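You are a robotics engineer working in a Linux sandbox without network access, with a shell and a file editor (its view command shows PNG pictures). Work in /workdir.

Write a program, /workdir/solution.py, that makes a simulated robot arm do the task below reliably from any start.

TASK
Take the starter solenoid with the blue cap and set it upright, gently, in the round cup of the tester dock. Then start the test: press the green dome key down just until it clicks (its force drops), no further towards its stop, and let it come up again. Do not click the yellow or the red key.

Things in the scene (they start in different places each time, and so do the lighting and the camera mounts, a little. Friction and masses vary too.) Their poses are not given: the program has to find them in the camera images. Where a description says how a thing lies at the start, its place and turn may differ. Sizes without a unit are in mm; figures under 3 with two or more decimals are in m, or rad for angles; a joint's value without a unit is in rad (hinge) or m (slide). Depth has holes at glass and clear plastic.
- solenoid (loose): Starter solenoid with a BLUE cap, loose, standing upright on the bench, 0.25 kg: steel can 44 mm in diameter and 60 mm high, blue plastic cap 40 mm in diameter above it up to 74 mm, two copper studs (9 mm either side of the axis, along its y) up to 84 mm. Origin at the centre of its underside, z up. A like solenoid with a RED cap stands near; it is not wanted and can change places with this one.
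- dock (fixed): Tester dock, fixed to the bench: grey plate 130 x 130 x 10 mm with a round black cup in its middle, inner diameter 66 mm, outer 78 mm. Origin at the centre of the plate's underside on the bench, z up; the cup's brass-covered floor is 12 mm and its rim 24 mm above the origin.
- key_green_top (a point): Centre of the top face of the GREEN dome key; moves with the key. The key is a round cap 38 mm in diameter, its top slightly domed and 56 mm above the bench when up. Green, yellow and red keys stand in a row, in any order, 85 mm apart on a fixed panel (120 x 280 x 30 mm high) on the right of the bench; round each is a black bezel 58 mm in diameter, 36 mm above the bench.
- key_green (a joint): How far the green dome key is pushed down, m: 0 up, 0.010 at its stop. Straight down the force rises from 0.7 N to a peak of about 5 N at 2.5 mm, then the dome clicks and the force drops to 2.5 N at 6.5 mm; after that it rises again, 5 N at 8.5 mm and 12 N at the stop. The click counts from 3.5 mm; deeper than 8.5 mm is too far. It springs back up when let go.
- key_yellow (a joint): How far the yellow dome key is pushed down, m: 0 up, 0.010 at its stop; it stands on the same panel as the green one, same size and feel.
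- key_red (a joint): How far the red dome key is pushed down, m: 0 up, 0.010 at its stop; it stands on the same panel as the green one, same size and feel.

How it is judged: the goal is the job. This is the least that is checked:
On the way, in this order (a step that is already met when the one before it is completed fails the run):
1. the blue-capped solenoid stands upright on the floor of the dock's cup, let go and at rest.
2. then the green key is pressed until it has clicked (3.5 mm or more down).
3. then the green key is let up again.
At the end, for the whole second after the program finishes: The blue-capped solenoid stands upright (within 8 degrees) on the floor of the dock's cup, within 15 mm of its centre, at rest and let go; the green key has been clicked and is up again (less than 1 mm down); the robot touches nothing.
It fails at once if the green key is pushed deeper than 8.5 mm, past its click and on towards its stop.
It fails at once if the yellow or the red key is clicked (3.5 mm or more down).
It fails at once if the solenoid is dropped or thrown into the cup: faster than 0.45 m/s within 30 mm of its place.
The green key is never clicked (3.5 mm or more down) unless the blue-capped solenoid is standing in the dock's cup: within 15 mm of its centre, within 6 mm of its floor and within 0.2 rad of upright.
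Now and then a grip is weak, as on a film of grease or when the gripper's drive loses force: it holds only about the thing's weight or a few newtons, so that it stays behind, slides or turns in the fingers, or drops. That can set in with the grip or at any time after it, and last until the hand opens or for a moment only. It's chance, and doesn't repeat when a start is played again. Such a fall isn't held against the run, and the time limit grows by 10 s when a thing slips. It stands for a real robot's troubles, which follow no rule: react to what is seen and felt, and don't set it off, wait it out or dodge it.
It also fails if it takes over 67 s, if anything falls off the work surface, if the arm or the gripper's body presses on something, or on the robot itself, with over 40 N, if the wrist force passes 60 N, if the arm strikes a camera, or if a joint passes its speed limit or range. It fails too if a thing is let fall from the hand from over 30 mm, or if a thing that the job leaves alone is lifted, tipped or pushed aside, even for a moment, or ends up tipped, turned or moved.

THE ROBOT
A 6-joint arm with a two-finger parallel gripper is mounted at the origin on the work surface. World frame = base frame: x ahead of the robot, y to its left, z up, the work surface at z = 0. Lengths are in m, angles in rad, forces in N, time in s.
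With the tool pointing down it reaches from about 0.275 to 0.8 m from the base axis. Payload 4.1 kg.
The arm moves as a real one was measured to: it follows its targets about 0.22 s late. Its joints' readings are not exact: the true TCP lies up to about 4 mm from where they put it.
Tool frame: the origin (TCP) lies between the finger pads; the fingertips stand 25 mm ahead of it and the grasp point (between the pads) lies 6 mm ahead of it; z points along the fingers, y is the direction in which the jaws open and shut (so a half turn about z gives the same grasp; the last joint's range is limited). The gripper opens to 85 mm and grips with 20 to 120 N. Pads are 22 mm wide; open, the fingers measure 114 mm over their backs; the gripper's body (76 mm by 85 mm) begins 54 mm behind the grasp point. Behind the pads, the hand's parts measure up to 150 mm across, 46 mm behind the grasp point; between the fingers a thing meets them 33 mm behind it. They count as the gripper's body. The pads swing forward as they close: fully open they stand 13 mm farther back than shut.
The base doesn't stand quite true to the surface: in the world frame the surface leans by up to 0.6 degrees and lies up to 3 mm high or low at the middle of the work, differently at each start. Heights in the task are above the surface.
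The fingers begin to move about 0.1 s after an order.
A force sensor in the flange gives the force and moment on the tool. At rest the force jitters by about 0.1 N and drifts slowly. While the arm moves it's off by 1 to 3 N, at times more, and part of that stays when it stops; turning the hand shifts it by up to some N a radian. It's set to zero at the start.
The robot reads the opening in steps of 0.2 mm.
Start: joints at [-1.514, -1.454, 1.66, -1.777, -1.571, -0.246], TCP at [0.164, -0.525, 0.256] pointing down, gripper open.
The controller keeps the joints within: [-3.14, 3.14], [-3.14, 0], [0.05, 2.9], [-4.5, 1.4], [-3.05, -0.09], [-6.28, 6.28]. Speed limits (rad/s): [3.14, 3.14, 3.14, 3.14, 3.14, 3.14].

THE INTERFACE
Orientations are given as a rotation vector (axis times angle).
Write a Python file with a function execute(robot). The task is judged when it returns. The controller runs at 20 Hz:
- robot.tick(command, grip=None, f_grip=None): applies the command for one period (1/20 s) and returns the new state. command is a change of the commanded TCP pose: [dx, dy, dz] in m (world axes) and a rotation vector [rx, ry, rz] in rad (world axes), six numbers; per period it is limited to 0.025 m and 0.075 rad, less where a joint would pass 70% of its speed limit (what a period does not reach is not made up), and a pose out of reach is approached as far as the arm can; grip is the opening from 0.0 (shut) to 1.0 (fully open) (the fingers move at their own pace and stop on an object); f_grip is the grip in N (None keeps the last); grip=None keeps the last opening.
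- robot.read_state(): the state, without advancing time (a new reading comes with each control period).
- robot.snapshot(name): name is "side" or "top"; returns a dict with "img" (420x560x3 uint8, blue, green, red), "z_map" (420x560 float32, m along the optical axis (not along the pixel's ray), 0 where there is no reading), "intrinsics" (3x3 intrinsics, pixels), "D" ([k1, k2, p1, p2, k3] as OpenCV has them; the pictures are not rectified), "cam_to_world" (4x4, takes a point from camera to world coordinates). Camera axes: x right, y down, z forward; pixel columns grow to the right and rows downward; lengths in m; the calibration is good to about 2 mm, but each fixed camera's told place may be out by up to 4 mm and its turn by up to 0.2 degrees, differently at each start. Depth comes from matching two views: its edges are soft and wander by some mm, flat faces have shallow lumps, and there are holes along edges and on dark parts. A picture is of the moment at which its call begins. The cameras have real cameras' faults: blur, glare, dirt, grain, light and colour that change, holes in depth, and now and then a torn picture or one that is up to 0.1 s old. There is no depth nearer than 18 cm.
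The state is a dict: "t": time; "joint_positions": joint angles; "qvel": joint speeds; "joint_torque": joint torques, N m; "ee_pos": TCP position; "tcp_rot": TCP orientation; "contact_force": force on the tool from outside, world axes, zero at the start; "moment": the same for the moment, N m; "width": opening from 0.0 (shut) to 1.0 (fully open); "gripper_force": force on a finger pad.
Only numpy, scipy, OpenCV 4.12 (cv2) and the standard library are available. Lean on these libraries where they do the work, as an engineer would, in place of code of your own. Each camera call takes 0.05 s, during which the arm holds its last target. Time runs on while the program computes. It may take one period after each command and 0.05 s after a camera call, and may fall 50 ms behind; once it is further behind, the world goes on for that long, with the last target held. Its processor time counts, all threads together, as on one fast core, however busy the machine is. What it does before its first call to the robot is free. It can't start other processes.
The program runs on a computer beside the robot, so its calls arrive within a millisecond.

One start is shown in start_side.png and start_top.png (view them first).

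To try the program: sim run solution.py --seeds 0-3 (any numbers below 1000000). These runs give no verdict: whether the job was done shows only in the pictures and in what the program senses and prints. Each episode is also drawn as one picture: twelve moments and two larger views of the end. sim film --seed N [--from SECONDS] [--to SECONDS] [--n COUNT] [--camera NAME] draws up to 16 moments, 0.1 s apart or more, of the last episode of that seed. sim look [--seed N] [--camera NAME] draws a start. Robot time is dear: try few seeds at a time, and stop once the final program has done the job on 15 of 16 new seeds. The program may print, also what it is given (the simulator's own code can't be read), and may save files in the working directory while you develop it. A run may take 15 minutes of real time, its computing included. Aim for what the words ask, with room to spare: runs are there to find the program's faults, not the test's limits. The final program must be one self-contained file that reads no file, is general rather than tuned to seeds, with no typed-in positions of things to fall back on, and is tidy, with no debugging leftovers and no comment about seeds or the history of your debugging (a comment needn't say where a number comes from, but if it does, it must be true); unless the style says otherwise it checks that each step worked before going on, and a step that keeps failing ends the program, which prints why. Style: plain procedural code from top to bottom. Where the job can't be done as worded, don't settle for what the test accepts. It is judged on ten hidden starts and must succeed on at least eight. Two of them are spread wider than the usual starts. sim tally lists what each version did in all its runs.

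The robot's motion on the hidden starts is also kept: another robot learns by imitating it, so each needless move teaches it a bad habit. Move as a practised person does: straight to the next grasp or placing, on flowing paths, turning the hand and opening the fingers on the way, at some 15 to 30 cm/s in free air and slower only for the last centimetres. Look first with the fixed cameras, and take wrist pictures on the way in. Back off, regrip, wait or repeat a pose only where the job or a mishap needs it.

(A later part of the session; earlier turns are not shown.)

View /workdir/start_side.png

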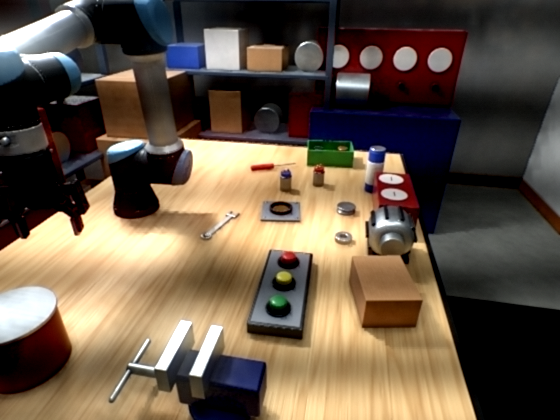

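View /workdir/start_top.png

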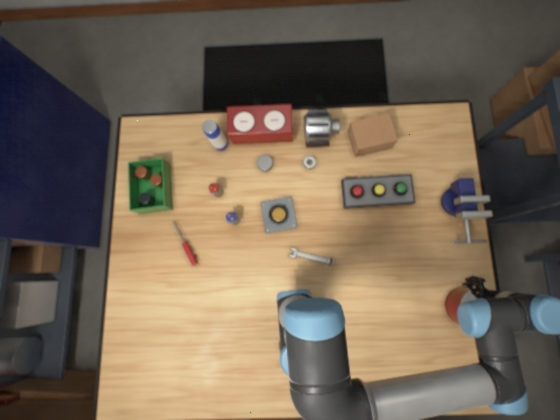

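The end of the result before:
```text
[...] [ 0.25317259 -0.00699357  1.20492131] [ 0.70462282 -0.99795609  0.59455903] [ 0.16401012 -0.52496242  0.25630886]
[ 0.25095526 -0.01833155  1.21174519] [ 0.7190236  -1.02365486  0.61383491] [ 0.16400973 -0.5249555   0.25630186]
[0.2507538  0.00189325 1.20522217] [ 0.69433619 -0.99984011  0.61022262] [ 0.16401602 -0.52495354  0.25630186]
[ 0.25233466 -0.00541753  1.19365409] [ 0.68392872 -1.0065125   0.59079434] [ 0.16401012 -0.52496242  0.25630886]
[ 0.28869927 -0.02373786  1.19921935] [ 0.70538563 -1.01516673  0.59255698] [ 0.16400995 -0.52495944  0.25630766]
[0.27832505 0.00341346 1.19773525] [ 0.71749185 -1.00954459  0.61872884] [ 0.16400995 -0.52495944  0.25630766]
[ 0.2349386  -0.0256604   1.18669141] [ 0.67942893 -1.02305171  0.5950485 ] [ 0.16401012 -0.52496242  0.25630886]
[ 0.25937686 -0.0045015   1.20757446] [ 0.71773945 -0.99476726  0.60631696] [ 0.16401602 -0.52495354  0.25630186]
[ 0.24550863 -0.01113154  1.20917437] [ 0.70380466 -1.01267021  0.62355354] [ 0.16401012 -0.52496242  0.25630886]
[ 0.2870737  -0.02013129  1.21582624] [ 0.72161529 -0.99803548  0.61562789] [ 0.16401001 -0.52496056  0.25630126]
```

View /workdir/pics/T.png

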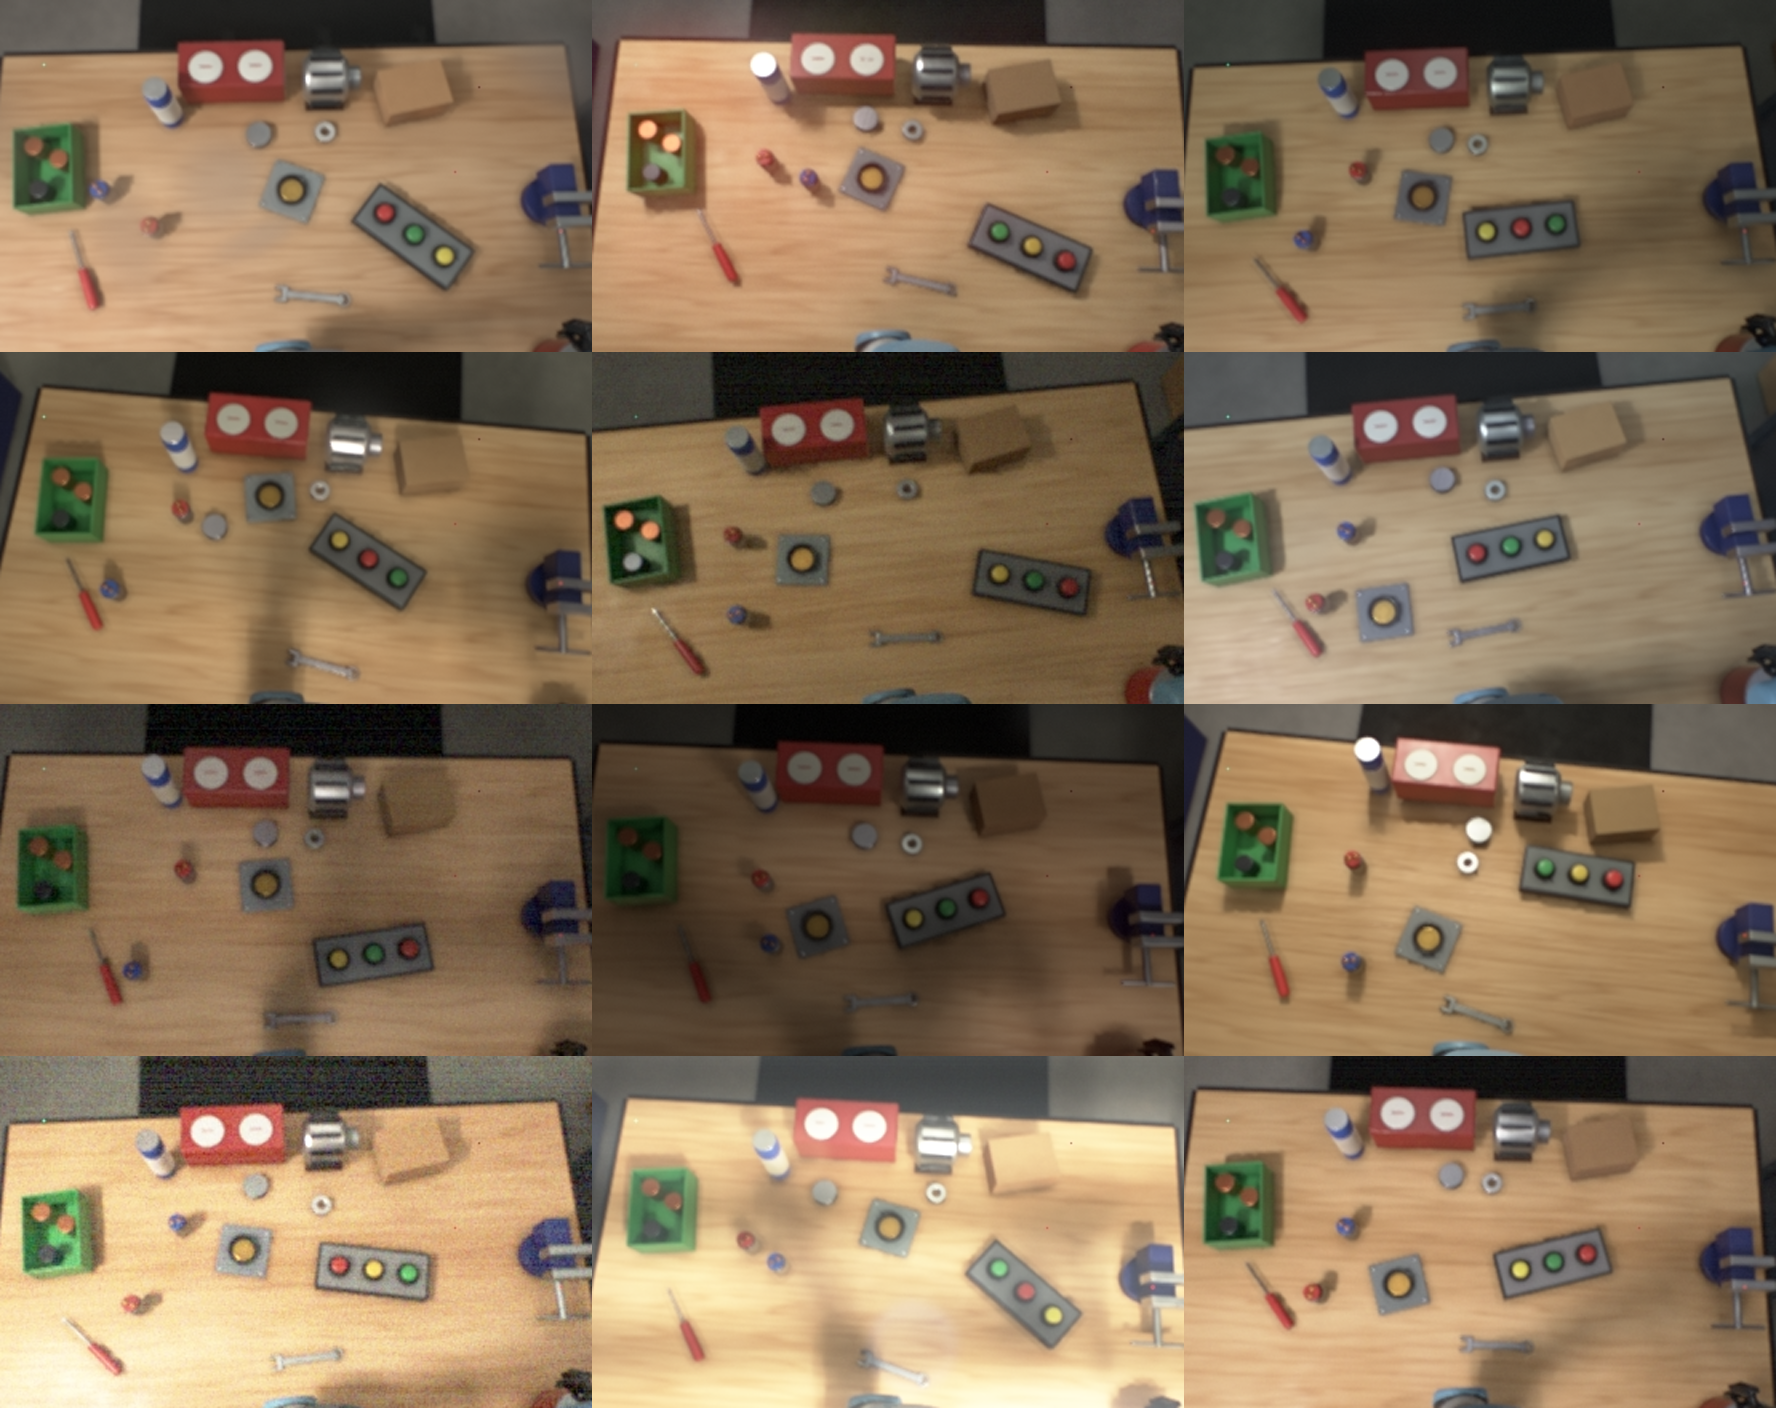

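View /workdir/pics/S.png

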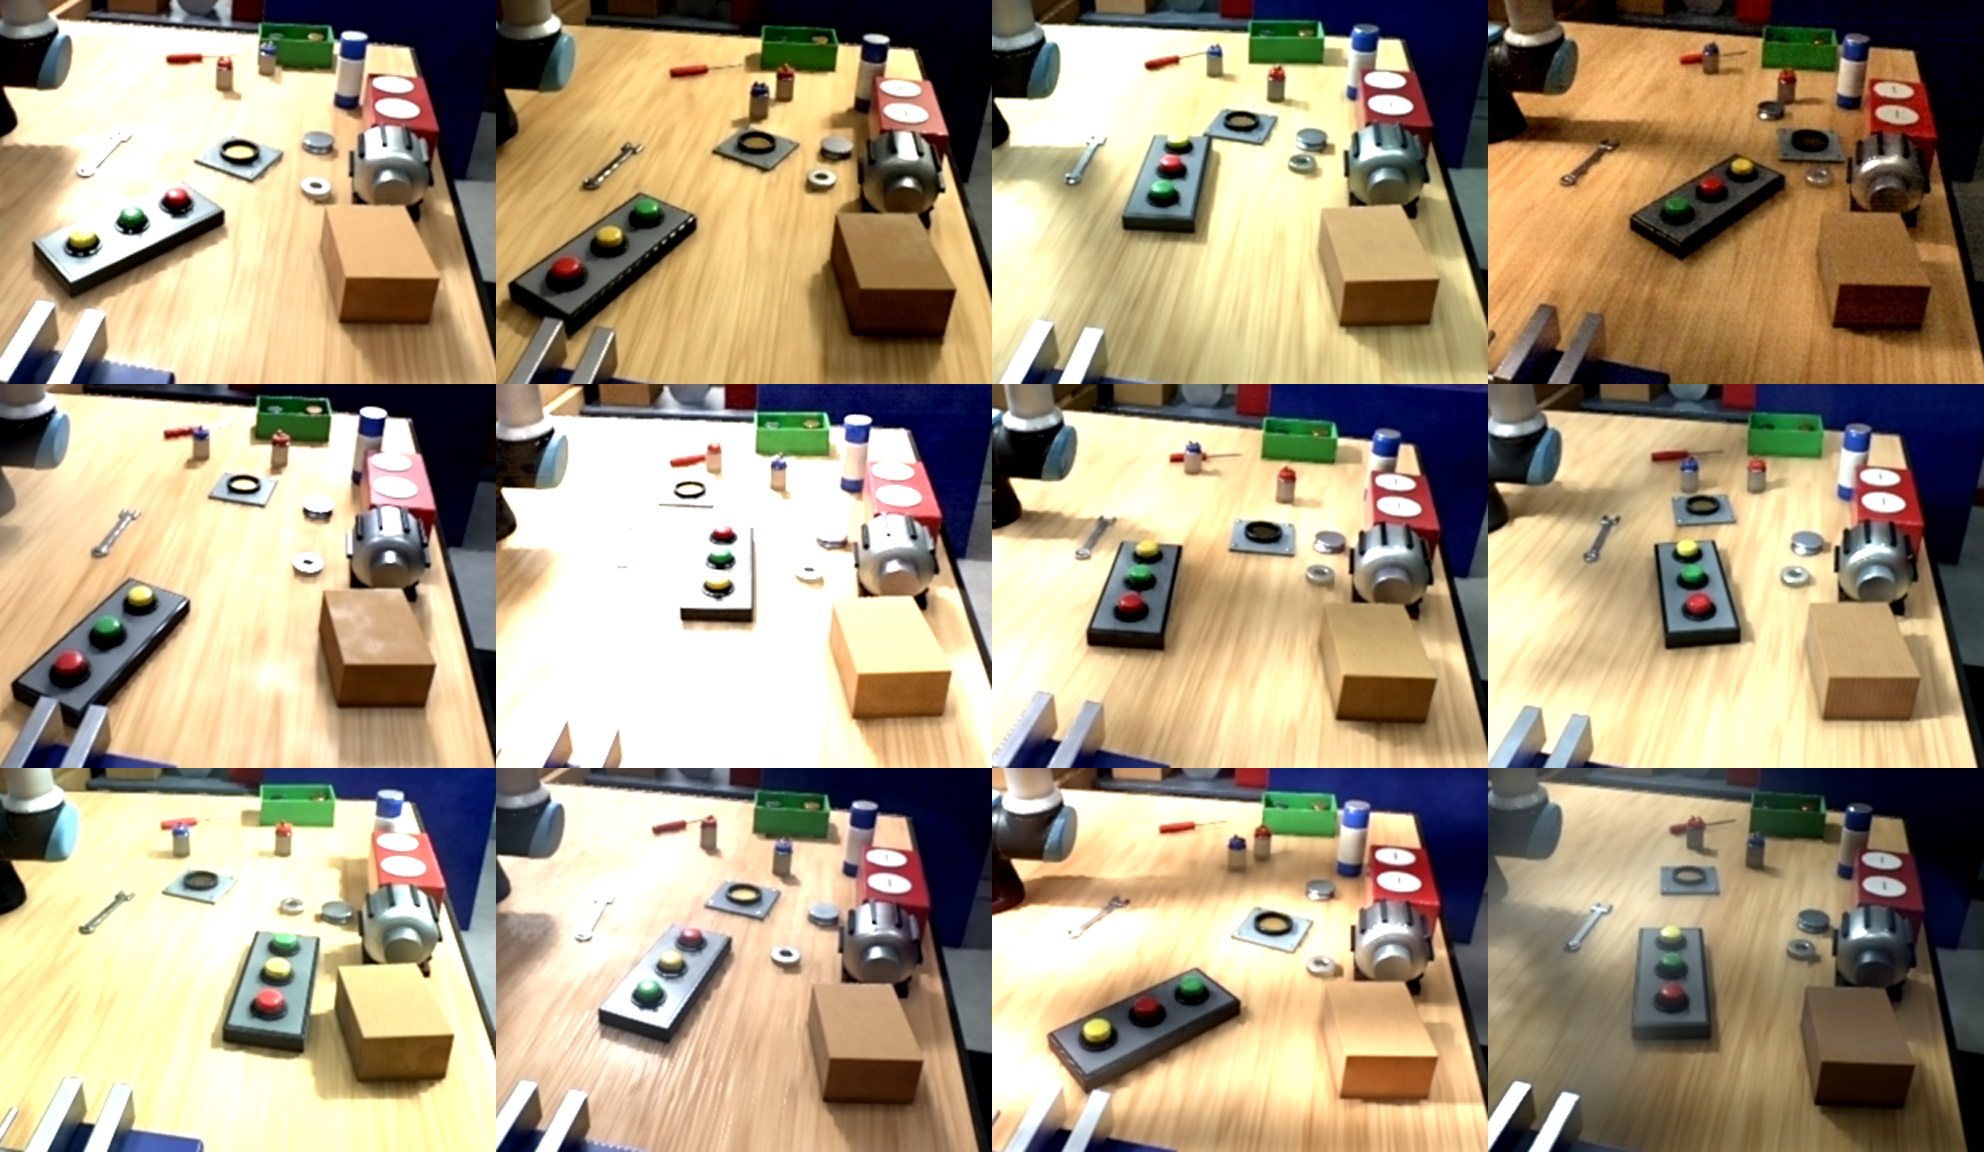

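```bash
cd /workdir; cat > v2.py <<'E'
import pickle,numpy as np,cv2
def cloud(s):
    h,w=s['z_map'].shape
    uv=np.stack(np.meshgrid(np.arange(w),np.arange(h)),-1).astype(np.float32).reshape(-1,1,2)
    n=cv2.undistortPoints(uv,s['intrinsics'],np.array(s['D'])).reshape(h,w,2)
    z=s['z_map'][...,None]
    p=np.concatenate([n*z,z],-1); T=s['cam_to_world']
    return p@T[:3,:3].T+T[:3,3]
R=[]
for k in (0,3,6,9):
    d=pickle.load(open('data/g%02d.pkl'%k,'rb'))
    row=[]
    for n,sl in (('top',np.s_[90:290,110:440]),('side',np.s_[140:340,150:480])):
        s=d[n][0];P=cloud(s)
        im=cv2.applyColorMap(np.clip((P[...,2]+.015)/.115*255,0,255).astype(np.uint8),cv2.COLORMAP_TURBO); im[s['z_map']==0]=0
        row.append(cv2.resize(im[sl],None,fx=2.6,fy=2.6,interpolation=cv2.INTER_NEAREST))
        print(k,n,np.nanmedian(np.abs(d[n][0]['z_map']-d[n][1]['z_map'])[sl]))
    R.append(np.hstack(row))
cv2.imwrite('pics/H.png',np.vstack(R))
E
python3 v2.py
```

View /workdir/pics/H.png

```text
0 top 0.0036589503
0 side 0.0032905936
3 top 0.0038197637
3 side 0.003220737
6 top 0.0037032962
6 side 0.0034399033
9 top 0.003958702
9 side 0.0033420324
```

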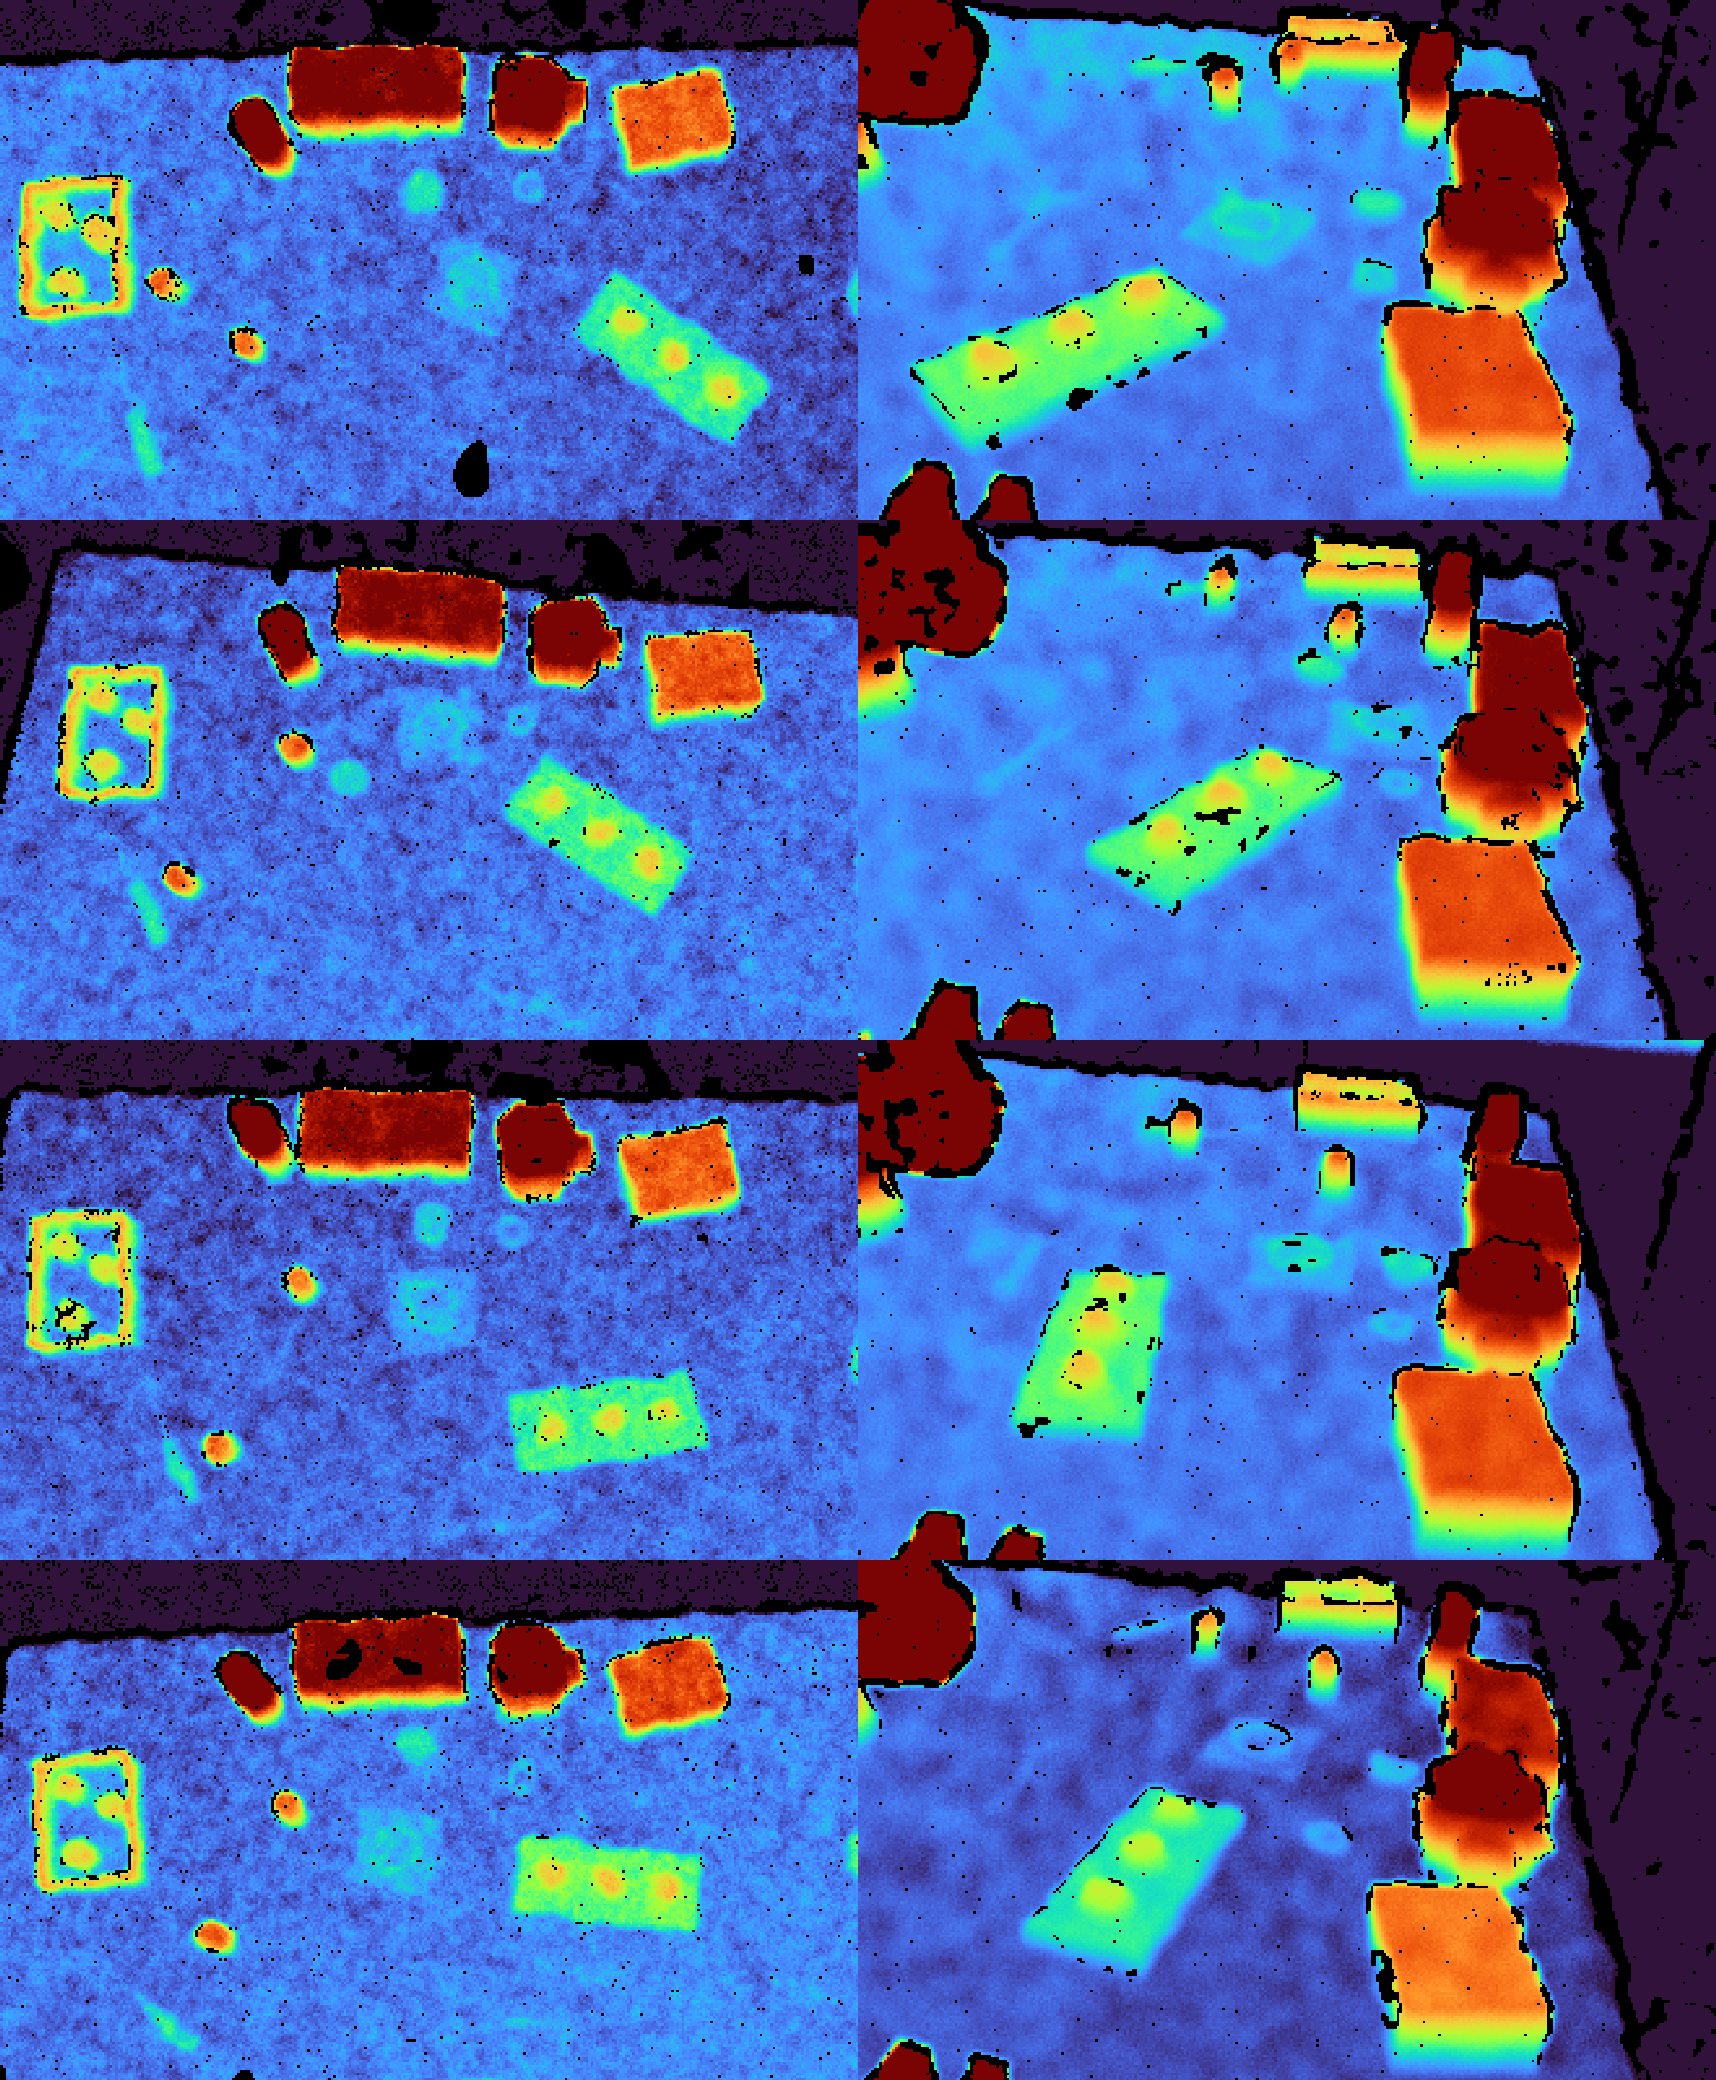

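```bash
cd /workdir; cat > per.py <<'E'
import cv2
import numpy as np

CELL = 0.003
GRID_X, GRID_Y = np.meshgrid(np.arange(0.15, 0.90, CELL), np.arange(-0.66, 0.66, CELL), indexing="ij")


def look(robot, name, count=3):
    shots = [robot.snapshot(name) for _ in range(count)]
    view = dict(shots[0])
    view["img"] = np.sort([s["img"] for s in shots], axis=0)[count // 2].astype(np.float32)
    depths = np.array([s["z_map"] for s in shots])
    seen = (depths > 0).sum(axis=0)
    depth = np.where(seen > 0, depths.sum(axis=0) / np.maximum(seen, 1), np.nan).astype(np.float32)
    size = depth.shape[::-1]
    rays = cv2.initInverseRectificationMap(view["intrinsics"], np.asarray(view["D"], float), None, np.eye(3), size, cv2.CV_32FC1)
    pose = view["cam_to_world"]
    points = cv2.transform(np.dstack([rays[0] * depth, rays[1] * depth, depth]), pose[:3])
    p = points[::4, ::4].reshape(-1, 3)
    p = p[(p[:, 0] > 0.2) & (p[:, 0] < 0.8) & (abs(p[:, 1]) < 0.55) & (abs(p[:, 2]) < 0.03)]
    basis = np.column_stack([p[:, :2], np.ones(len(p))])
    plane = np.array([0, 0, np.median(p[:, 2])])
    for band in (0.012, 0.008, 0.006, 0.005):
        flat = abs(basis @ plane - p[:, 2]) < band
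        plane = np.linalg.lstsq(basis[flat], p[flat, 2], rcond=None)[0]
    points[..., 2] -= points[..., :2] @ plane[:2] + plane[2]
    view.update(points=points, plane=plane)
    return view


def pixels(view, x, y, height):
    a, b, c = view["plane"]
    world = np.dstack([x, y, a * x + b * y + c + height]).astype(np.float32)
    cam = cv2.transform(world, np.linalg.inv(view["cam_to_world"])[:3])
    u, v = cam[..., 0] / cam[..., 2], cam[..., 1] / cam[..., 2]
    r2 = u * u + v * v
    k1, k2, p1, p2, k3 = view["D"]
    radial = 1 + r2 * (k1 + r2 * (k2 + r2 * k3))
    u, v = u * radial + 2 * p1 * u * v + p2 * (r2 + 2 * u * u), v * radial + 2 * p2 * u * v + p1 * (r2 + 2 * v * v)
    k = view["intrinsics"]
    return (k[0, 0] * u + k[0, 2]).astype(np.float32), (k[1, 1] * v + k[1, 2]).astype(np.float32)


def plan_view(view, height):
    u, v = pixels(view, GRID_X, GRID_Y, height)
    return (cv2.remap(view["img"], u, v, cv2.INTER_LINEAR), cv2.remap(view["points"][..., 2], u, v, cv2.INTER_NEAREST))
E
cat > t1.py <<'E'
import pickle,time
from per import *
class R:
    def __init__(s,k): s.d=pickle.load(open('data/g%02d.pkl'%k,'rb')); s.i=0
    def snapshot(s,n): s.i+=1; return s.d[n][s.i%3]
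if __name__=='__main__':
  np.set_printoptions(precision=1,suppress=True)
  o=[]
  for k in range(12):
    r=R(k);t=time.process_time();a=look(r,'top');b=look(r,'side');t=time.process_time()-t
    print(k,t,[(v['plane'][:2]*1000,round(v['plane']@[.5,0,1]*1000,1)) for v in (a,b)])
    if k in (0,5,7,10):
        o.append(np.hstack([plan_view(v,0.07)[0][::-1,::-1] for v in (a,b)]))
  cv2.imwrite('pics/O.png',cv2.resize(np.vstack(o),None,fx=2,fy=2))
E
python3 t1.py
```

View /workdir/pics/O.png

```text
0 0.19224152 [(array([-0.1,  6.8]), np.float64(-0.9)), (array([-3.2,  7.8]), np.float64(4.7))]
1 0.15469987100000004 [(array([10.3,  0.7]), np.float64(-9.3)), (array([ 9.4, -0.6]), np.float64(-5.8))]
2 0.15093454800000006 [(array([-9.2,  3.6]), np.float64(-1.5)), (array([-10.3,  -0.4]), np.float64(-0.3))]
3 0.147817207 [(array([-7.7, -2.1]), np.float64(0.9)), (array([-7.2,  0.8]), np.float64(3.2))]
4 0.15021915600000013 [(array([4.8, 6.8]), np.float64(2.2)), (array([4.8, 8.8]), np.float64(-2.9))]
5 0.15834994400000002 [(array([0.1, 9.3]), np.float64(-1.2)), (array([ 0.9, 11.3]), np.float64(3.0))]
6 0.13243932800000002 [(array([-6.5, -2.1]), np.float64(-1.2)), (array([-4.7,  1.1]), np.float64(2.4))]
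7 0.133800229 [(array([-3.5, -0.8]), np.float64(0.4)), (array([-3.6, -1.9]), np.float64(-2.2))]
8 0.13570247800000002 [(array([6.2, 7.2]), np.float64(3.4)), (array([4. , 8.7]), np.float64(0.4))]
9 0.14232144299999994 [(array([-6.4, -4.1]), np.float64(2.7)), (array([-8.7,  0.4]), np.float64(-4.9))]
10 0.14561562299999986 [(array([ 0.8, -4.3]), np.float64(-2.9)), (array([ 2. , -1.4]), np.float64(1.3))]
11 0.148349783 [(array([-7.2,  6.5]), np.float64(-0.1)), (array([-9.4,  6.7]), np.float64(4.7))]
[ WARN:0@1.992] global loadsave.cpp:1063 imwrite_ Unsupported depth image for selected encoder is fallbacked to CV_8U.
```

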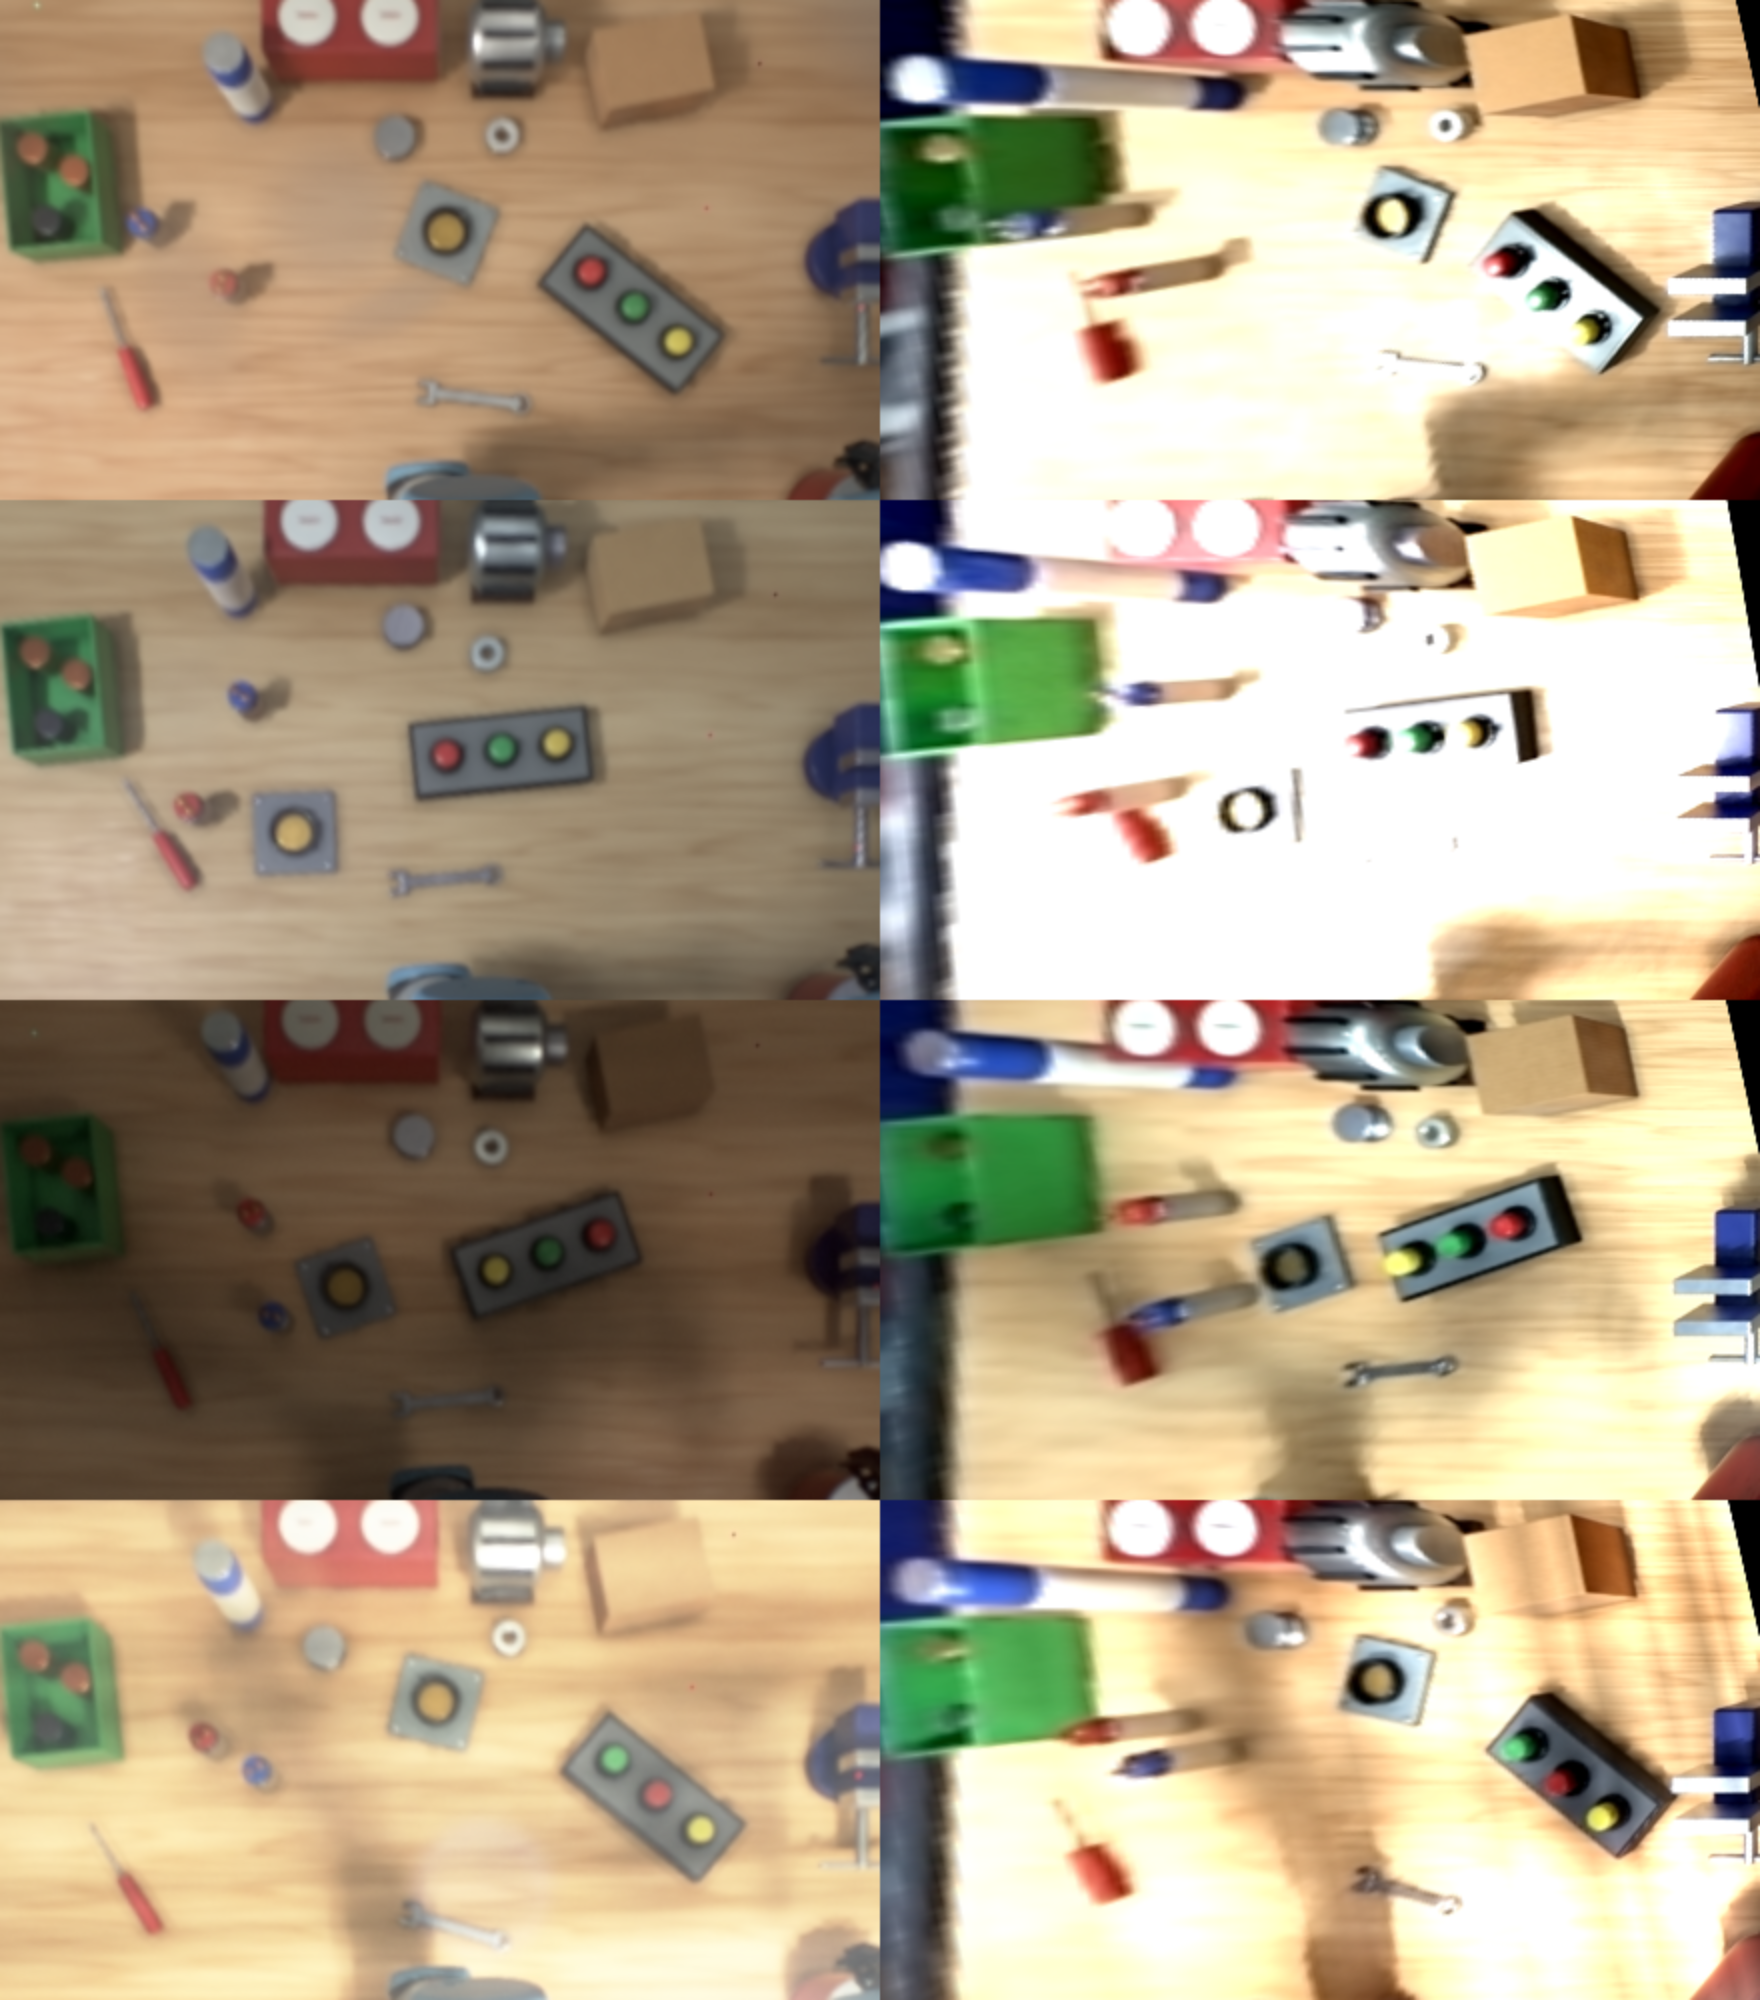

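```bash
cd /workdir; cat >> per.py <<'E'


def ring_mean(field, inner, outer):
    n = int(outer / CELL) + 1
    r = np.hypot(*np.mgrid[-n:n + 1, -n:n + 1]) * CELL
    kernel = np.clip((outer - r) / CELL + 0.5, 0, 1) * (np.clip((r - inner) / CELL + 0.5, 0, 1) if inner else 1)
    return cv2.filter2D(field.astype(np.float32), -1, (kernel / kernel.sum()).astype(np.float32))


def tint(img, channel):
    others = np.maximum(img[..., channel - 1], img[..., channel - 2])
    return np.maximum(img[..., channel] - others, 0) / (img[..., channel] + others + 20)


def peak(score, allowed):
    i, j = np.unravel_index(np.argmax(np.where(allowed, score, -np.inf)[1:-1, 1:-1]), np.subtract(score.shape, 2))
    around = score[i:i + 3, j:j + 3]
    shift = [np.clip(0.5 * (a - c) / min(a - 2 * b + c, -1e-9), -1, 1) for a, b, c in (around[:, 1], around[1])]
    return np.array([GRID_X[i + 1, j + 1], GRID_Y[i + 1, j + 1]]) + CELL * np.array(shift), around[1, 1] * allowed[i + 1, j + 1]


def share(height, low, high, inner, outer):
    return ring_mean((height > low) & (height < high), inner, outer) / np.maximum(ring_mean(np.isfinite(height), inner, outer), 0.1)


def find_cap(view, near=None):
    img, h = plan_view(view, 0.071)
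    blue = tint(img, 0)
    score = ring_mean(blue, 0, 0.02) - ring_mean(blue, 0.028, 0.04)
    ok = (share(h, 0.055, 0.1, 0, 0.014) > 0.5) & (share(h, 0.05, 9, 0.04, 0.055) < 0.45)
    return peak(score, ok if near is None else near)


def find_key(view, near=None):
    img, h = plan_view(view, 0.050)
    green = tint(img, 1)
    score = ring_mean(green, 0, 0.02) - ring_mean(green, 0.026, 0.045)
    ok = (share(h, 0.04, 0.07, 0, 0.014) > 0.5) & (share(h, 0.018, 0.045, 0.033, 0.05) > 0.6)
    return peak(score, ok if near is None else near)


def find_cup(view, near=None):
    img, h = plan_view(view, 0.018)
    light = np.log(img[..., 1:].mean(axis=2) + 10)
    rim = ring_mean(light, 0.031, 0.041)
    score = np.minimum(ring_mean(light, 0, 0.026), ring_mean(light, 0.046, 0.06)) - rim
    warm = (img[..., 2] - img[..., 0]) / (img[..., 2] + img[..., 0] + 20)
    brass = ring_mean(warm, 0, 0.026) - ring_mean(warm, 0.044, 0.06)
    ok = (share(h, 0.0, 0.028, 0, 0.06) > 0.75) & (brass > 0.05)
    fine = (ring_mean(light, 0.02, 0.029)+ring_mean(light, 0.043, 0.052))/2 - rim
    p,s= peak(score, ok if near is None else near)
    return peak(fine,np.hypot(GRID_X-p[0],GRID_Y-p[1])<0.008)[0],s
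E
cat > t2.py <<'E'
from t1 import *
import per
np.set_printoptions(precision=1,suppress=True)
for k in range(12):
    r=R(k);a=look(r,'top');b=look(r,'side')
    s=f'{k:2d}'
    t=time.process_time()
    for f in (find_cap,find_cup,find_key):
        p,q=f(a); d=np.hypot(GRID_X-p[0],GRID_Y-p[1])
        orig=per.peak
        per.peak=lambda sc,al: orig(sc,al&(d>0.06)); q2=f(a)[1]; per.peak=orig
        p2,q3=f(b,d<0.03)
        s+=f' | {p*1000} {q:.2f}/{q2:.2f} side {(p2-p)*1000} {q3:.2f}'
    print(s,round((time.process_time()-t)/3,2))
E
python3 t2.py
```

```text
 0 | [ 549. -603.] 0.08/0.07 side [17.8 -8.4] 0.07 | [563.9 -10.5] 0.48/0.09 side [-2.  -8.7] 1.76 | [ 441.5 -298.2] 0.17/0.00 side [  3.5 -17.6] 0.27 0.18
 1 | [ 479.6 -606. ] 0.09/0.05 side [ 28.7 -13.9] 0.29 | [574.9  50.6] 0.40/0.05 side [ 1.5 -2.1] 1.74 | [ 440.5 -263. ] 0.17/0.00 side [ 3.9 -3.8] 0.39 0.17
 2 | [447.5 412.6] 0.10/0.08 side [ 11.5 -31.2] 0.13 | [553.6 134.8] 0.41/-0.00 side [  7.3 -15.8] 1.47 | [ 464.5 -189.8] 0.18/0.00 side [ 11. -24.] 0.28 0.17
 3 | [399.  432.7] 0.09/0.03 side [ -1.5 -21.5] 0.02 | [684.3  83.3] 0.51/0.01 side [ 2. -4.] 0.39 | [ 492.4 -249.9] 0.20/0.00 side [ 4.5 -8. ] 0.38 0.18
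 4 | [ 483.7 -597. ] 0.10/0.06 side [ 21.4 -23.8] 0.36 | [545.1 191.4] 0.53/-0.00 side [-0.7  0.5] 1.61 | [ 425.8 -365.2] 0.20/0.00 side [ 2.7 -6.9] 0.26 0.18
 5 | [602.9 293.9] 0.12/0.09 side [  4.1 -24.8] 0.14 | [407.  226.4] 0.33/-0.03 side [ 1.2 -8.8] 1.06 | [529.8 -96.1] 0.15/0.00 side [  6.5 -27.5] 0.21 0.16
 6 | [370.1 356.5] 0.08/0.06 side [  8.3 -15.3] 0.13 | [592.9  56. ] 0.50/0.04 side [ 3.6 -4. ] 0.63 | [ 419.3 -207. ] 0.18/0.00 side [  7.5 -10.4] 0.26 0.16
 7 | [424.  248.9] 0.06/0.06 side [  4.6 -17.7] 0.21 | [476.6 147.3] 0.45/0.00 side [ 1.3 -6.8] 1.09 | [ 524.2 -166.6] 0.19/0.00 side [  4.2 -19.9] 0.25 0.16
 8 | [ 477. -597.] 0.06/0.06 side [ 30.  -14.2] 0.12 | [433.3 124.3] 0.46/-0.01 side [ 0.9 -0.1] 0.26 | [ 633.4 -141.1] 0.19/-0.00 side [ 0.6 -8.2] 0.15 0.16
 9 | [ 482.7 -597. ] 0.09/0.07 side [ 11.5 -26. ] 0.31 | [568.2 116.5] 0.44/-0.05 side [-6.7  4. ] 0.87 | [ 482.8 -284.4] 0.20/0.00 side [-3.2 -6.2] 0.08 0.18
10 | [493.  274.3] 0.05/0.03 side [  6.3 -22.2] 0.11 | [612.7   5.5] 0.35/-0.01 side [ 6.7 -6.1] 1.32 | [ 514.4 -268.1] 0.13/0.00 side [  7.9 -16.1] 0.24 0.17
11 | [570.1 302.9] 0.08/0.06 side [ 3.4 -8.2] 0.09 | [441.  176.1] 0.42/-0.03 side [-0.3  2.3] 0.46 | [ 502.3 -203.2] 0.17/0.00 side [0.4 2.5] 0.08 0.18
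```

```bash
cd /workdir; python3 - <<'E'
s=open('per.py').read()
s=s.replace("(share(h, 0.05, 9, 0.04, 0.055) < 0.45)","(share(h, -0.02, 0.03, 0.04, 0.06) > 0.45)")
open('per.py','w').write(s)
E
cat > t3.py <<'E'
from t1 import *
import per
np.set_printoptions(precision=1,suppress=True)
o=[]
for k in range(12):
    r=R(k);a=look(r,'top');b=look(r,'side')
    p,q=find_cap(a);d=np.hypot(GRID_X-p[0],GRID_Y-p[1])
    orig=per.peak
    per.peak=lambda sc,al: orig(sc,al&(d>0.04)); p2,q2=find_cap(a); per.peak=orig
    P=a['points'].reshape(-1,3); m=(np.hypot(*(P[:,:2]-p).T)<0.035)&(P[:,2]>0.055)
    Q=b['points'].reshape(-1,3); m2=(np.hypot(*(Q[:,:2]-p).T)<0.04)&(Q[:,2]>0.02)&(Q[:,2]<0.06)
    print(k,p*1000,round(q,3),p2*1000,round(q2,3),(P[m,:2].mean(0)-p)*1000,m.sum(),(Q[m2,:2].mean(0)-p)*1000)
    gx,gy=np.meshgrid(p[0]+np.linspace(.05,-.05,250),p[1]+np.linspace(.05,-.05,250),indexing='ij')
    im=cv2.remap(a['img'],*pixels(a,gx,gy,.071),cv2.INTER_CUBIC); im=np.clip(im*160/np.median(im[...,2]),0,255).astype(np.uint8)
    cv2.circle(im,(125,125),50,(0,255,0),1);o.append(im)
cv2.imwrite('pics/C.png',np.vstack([np.hstack(o[i:i+6]) for i in (0,6)]))
E
python3 t3.py
```

View /workdir/pics/C.png

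```text
0 [ 543.  -599.8] 0.107 [ 573.7 -641.7] 0.087 [ -0.5 -11.9] 196 [-8.4 27.8]
1 [ 573. -660.] 0.067 [ 558. -615.] 0.038 [-5.6  8. ] 146 [ 4.7 14. ]
2 [447.5 412.6] 0.098 [ 570. -636.] 0.088 [0.9 0.3] 90 [  9.1 -14.6]
3 [399.  432.7] 0.087 [ 570. -648.] 0.074 [-0.   2.3] 83 [-1.8 -4.6]
4 [ 483.7 -597. ] 0.101 [ 542.3 -597. ] 0.098 [  2.4 -10. ] 258 [14.7 24. ]
5 [602.9 293.9] 0.118 [ 568.6 -639. ] 0.088 [1.8 0.1] 94 [  4.5 -10. ]
6 [ 570.3 -648. ] 0.109 [370.1 356.5] 0.08 [-4.4  4.9] 202 [ -1.8 -12.7]
7 [ 570. -645.] 0.095 [424.  248.9] 0.061 [-5.8  8.5] 204 [ 7.4 -6.4]
8 [ 478.6 -597. ] 0.063 [ 567. -633.] 0.06 [ 3.3 -8.8] 277 [25.4 24.7]
9 [ 482.7 -597. ] 0.085 [ 544.2 -597. ] 0.085 [ 3.3 -7.7] 269 [14.3 33. ]
10 [493.  274.3] 0.047 [ 564. -633.] 0.047 [-3.5 -1.1] 80 [  6.9 -11.2]
11 [ 534.6 -597. ] 0.107 [ 573. -645.] 0.088 [ -2.  -14.3] 180 [-1.9 33.2]
```

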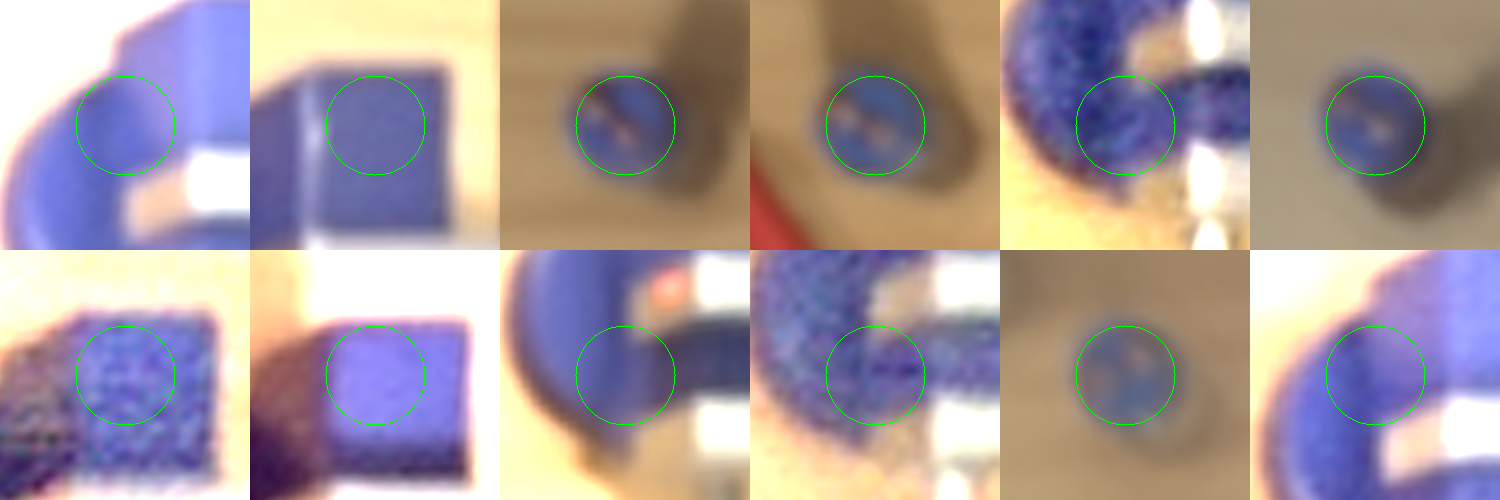

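```bash
cd /workdir; python3 - <<'E'
s=open('per.py').read()
a=s.index('def find_cap');b=s.index('def find_key')
s=s[:a]+'''def find_cap(view, near=None):
    img, h = plan_view(view, 0.071)
    blue = tint(img, 0)
    score = ring_mean(blue, 0, 0.02) - 3 * np.maximum(ring_mean(blue, 0.028, 0.06) - 0.0, 0)
    ok = (share(h, 0.055, 0.1, 0, 0.014) > 0.5) & (share(h, 0.05, 9, 0.034, 0.06) < 0.35)
    return peak(score, ok if near is None else near)


'''+s[b:]
open('per.py','w').write(s)
E
python3 t3.py
```

View /workdir/pics/C.png

```text
0 [563.4 446.3] 0.072 [ 495. -222.] 0.0 [ 0.9 -0.4] 70 [ -4.6 -11.9]
1 [547.5 193.5] 0.001 [ 861. -396.] 0.0 [10.8  9.6] 75 [15.2 -1. ]
2 [447.5 412.6] 0.098 [556.5 589.5] 0.003 [0.9 0.3] 90 [  9.1 -14.6]
3 [399.  432.7] 0.087 [ 486. -258.] 0.0 [-0.   2.3] 83 [-1.8 -4.6]
4 [414.9 345.6] 0.027 [558.  577.5] 0.001 [ 2.6 -3. ] 85 [ 1.5 -2.5]
5 [602.9 293.9] 0.118 [ 372.  -625.3] 0.003 [1.8 0.1] 94 [  4.5 -10. ]
6 [370.1 356.5] 0.08 [ 366. -639.] 0.0 [-1.9 -4.4] 93 [ 3.7 -4.2]
7 [424.  248.9] 0.061 [ 765. -414.] 0.0 [-2.4  0.6] 87 [ 2.2 -5.8]
8 [352.6 286.9] 0.058 [ 753. -402.] 0.0 [ 1.1 -3.1] 93 [ 2.7 -2.9]
9 [629.8 272. ] 0.048 [ 471. -285.] 0.0 [0.8 1. ] 75 [-5.8 -1.9]
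10 [493.  274.3] 0.047 [ 357. -642.] 0.0 [-3.5 -1.1] 80 [  6.9 -11.2]
11 [570.1 302.9] 0.079 [ 513. -282.] 0.0 [1.4 0.1] 95 [ 0.1 -4.1]
```

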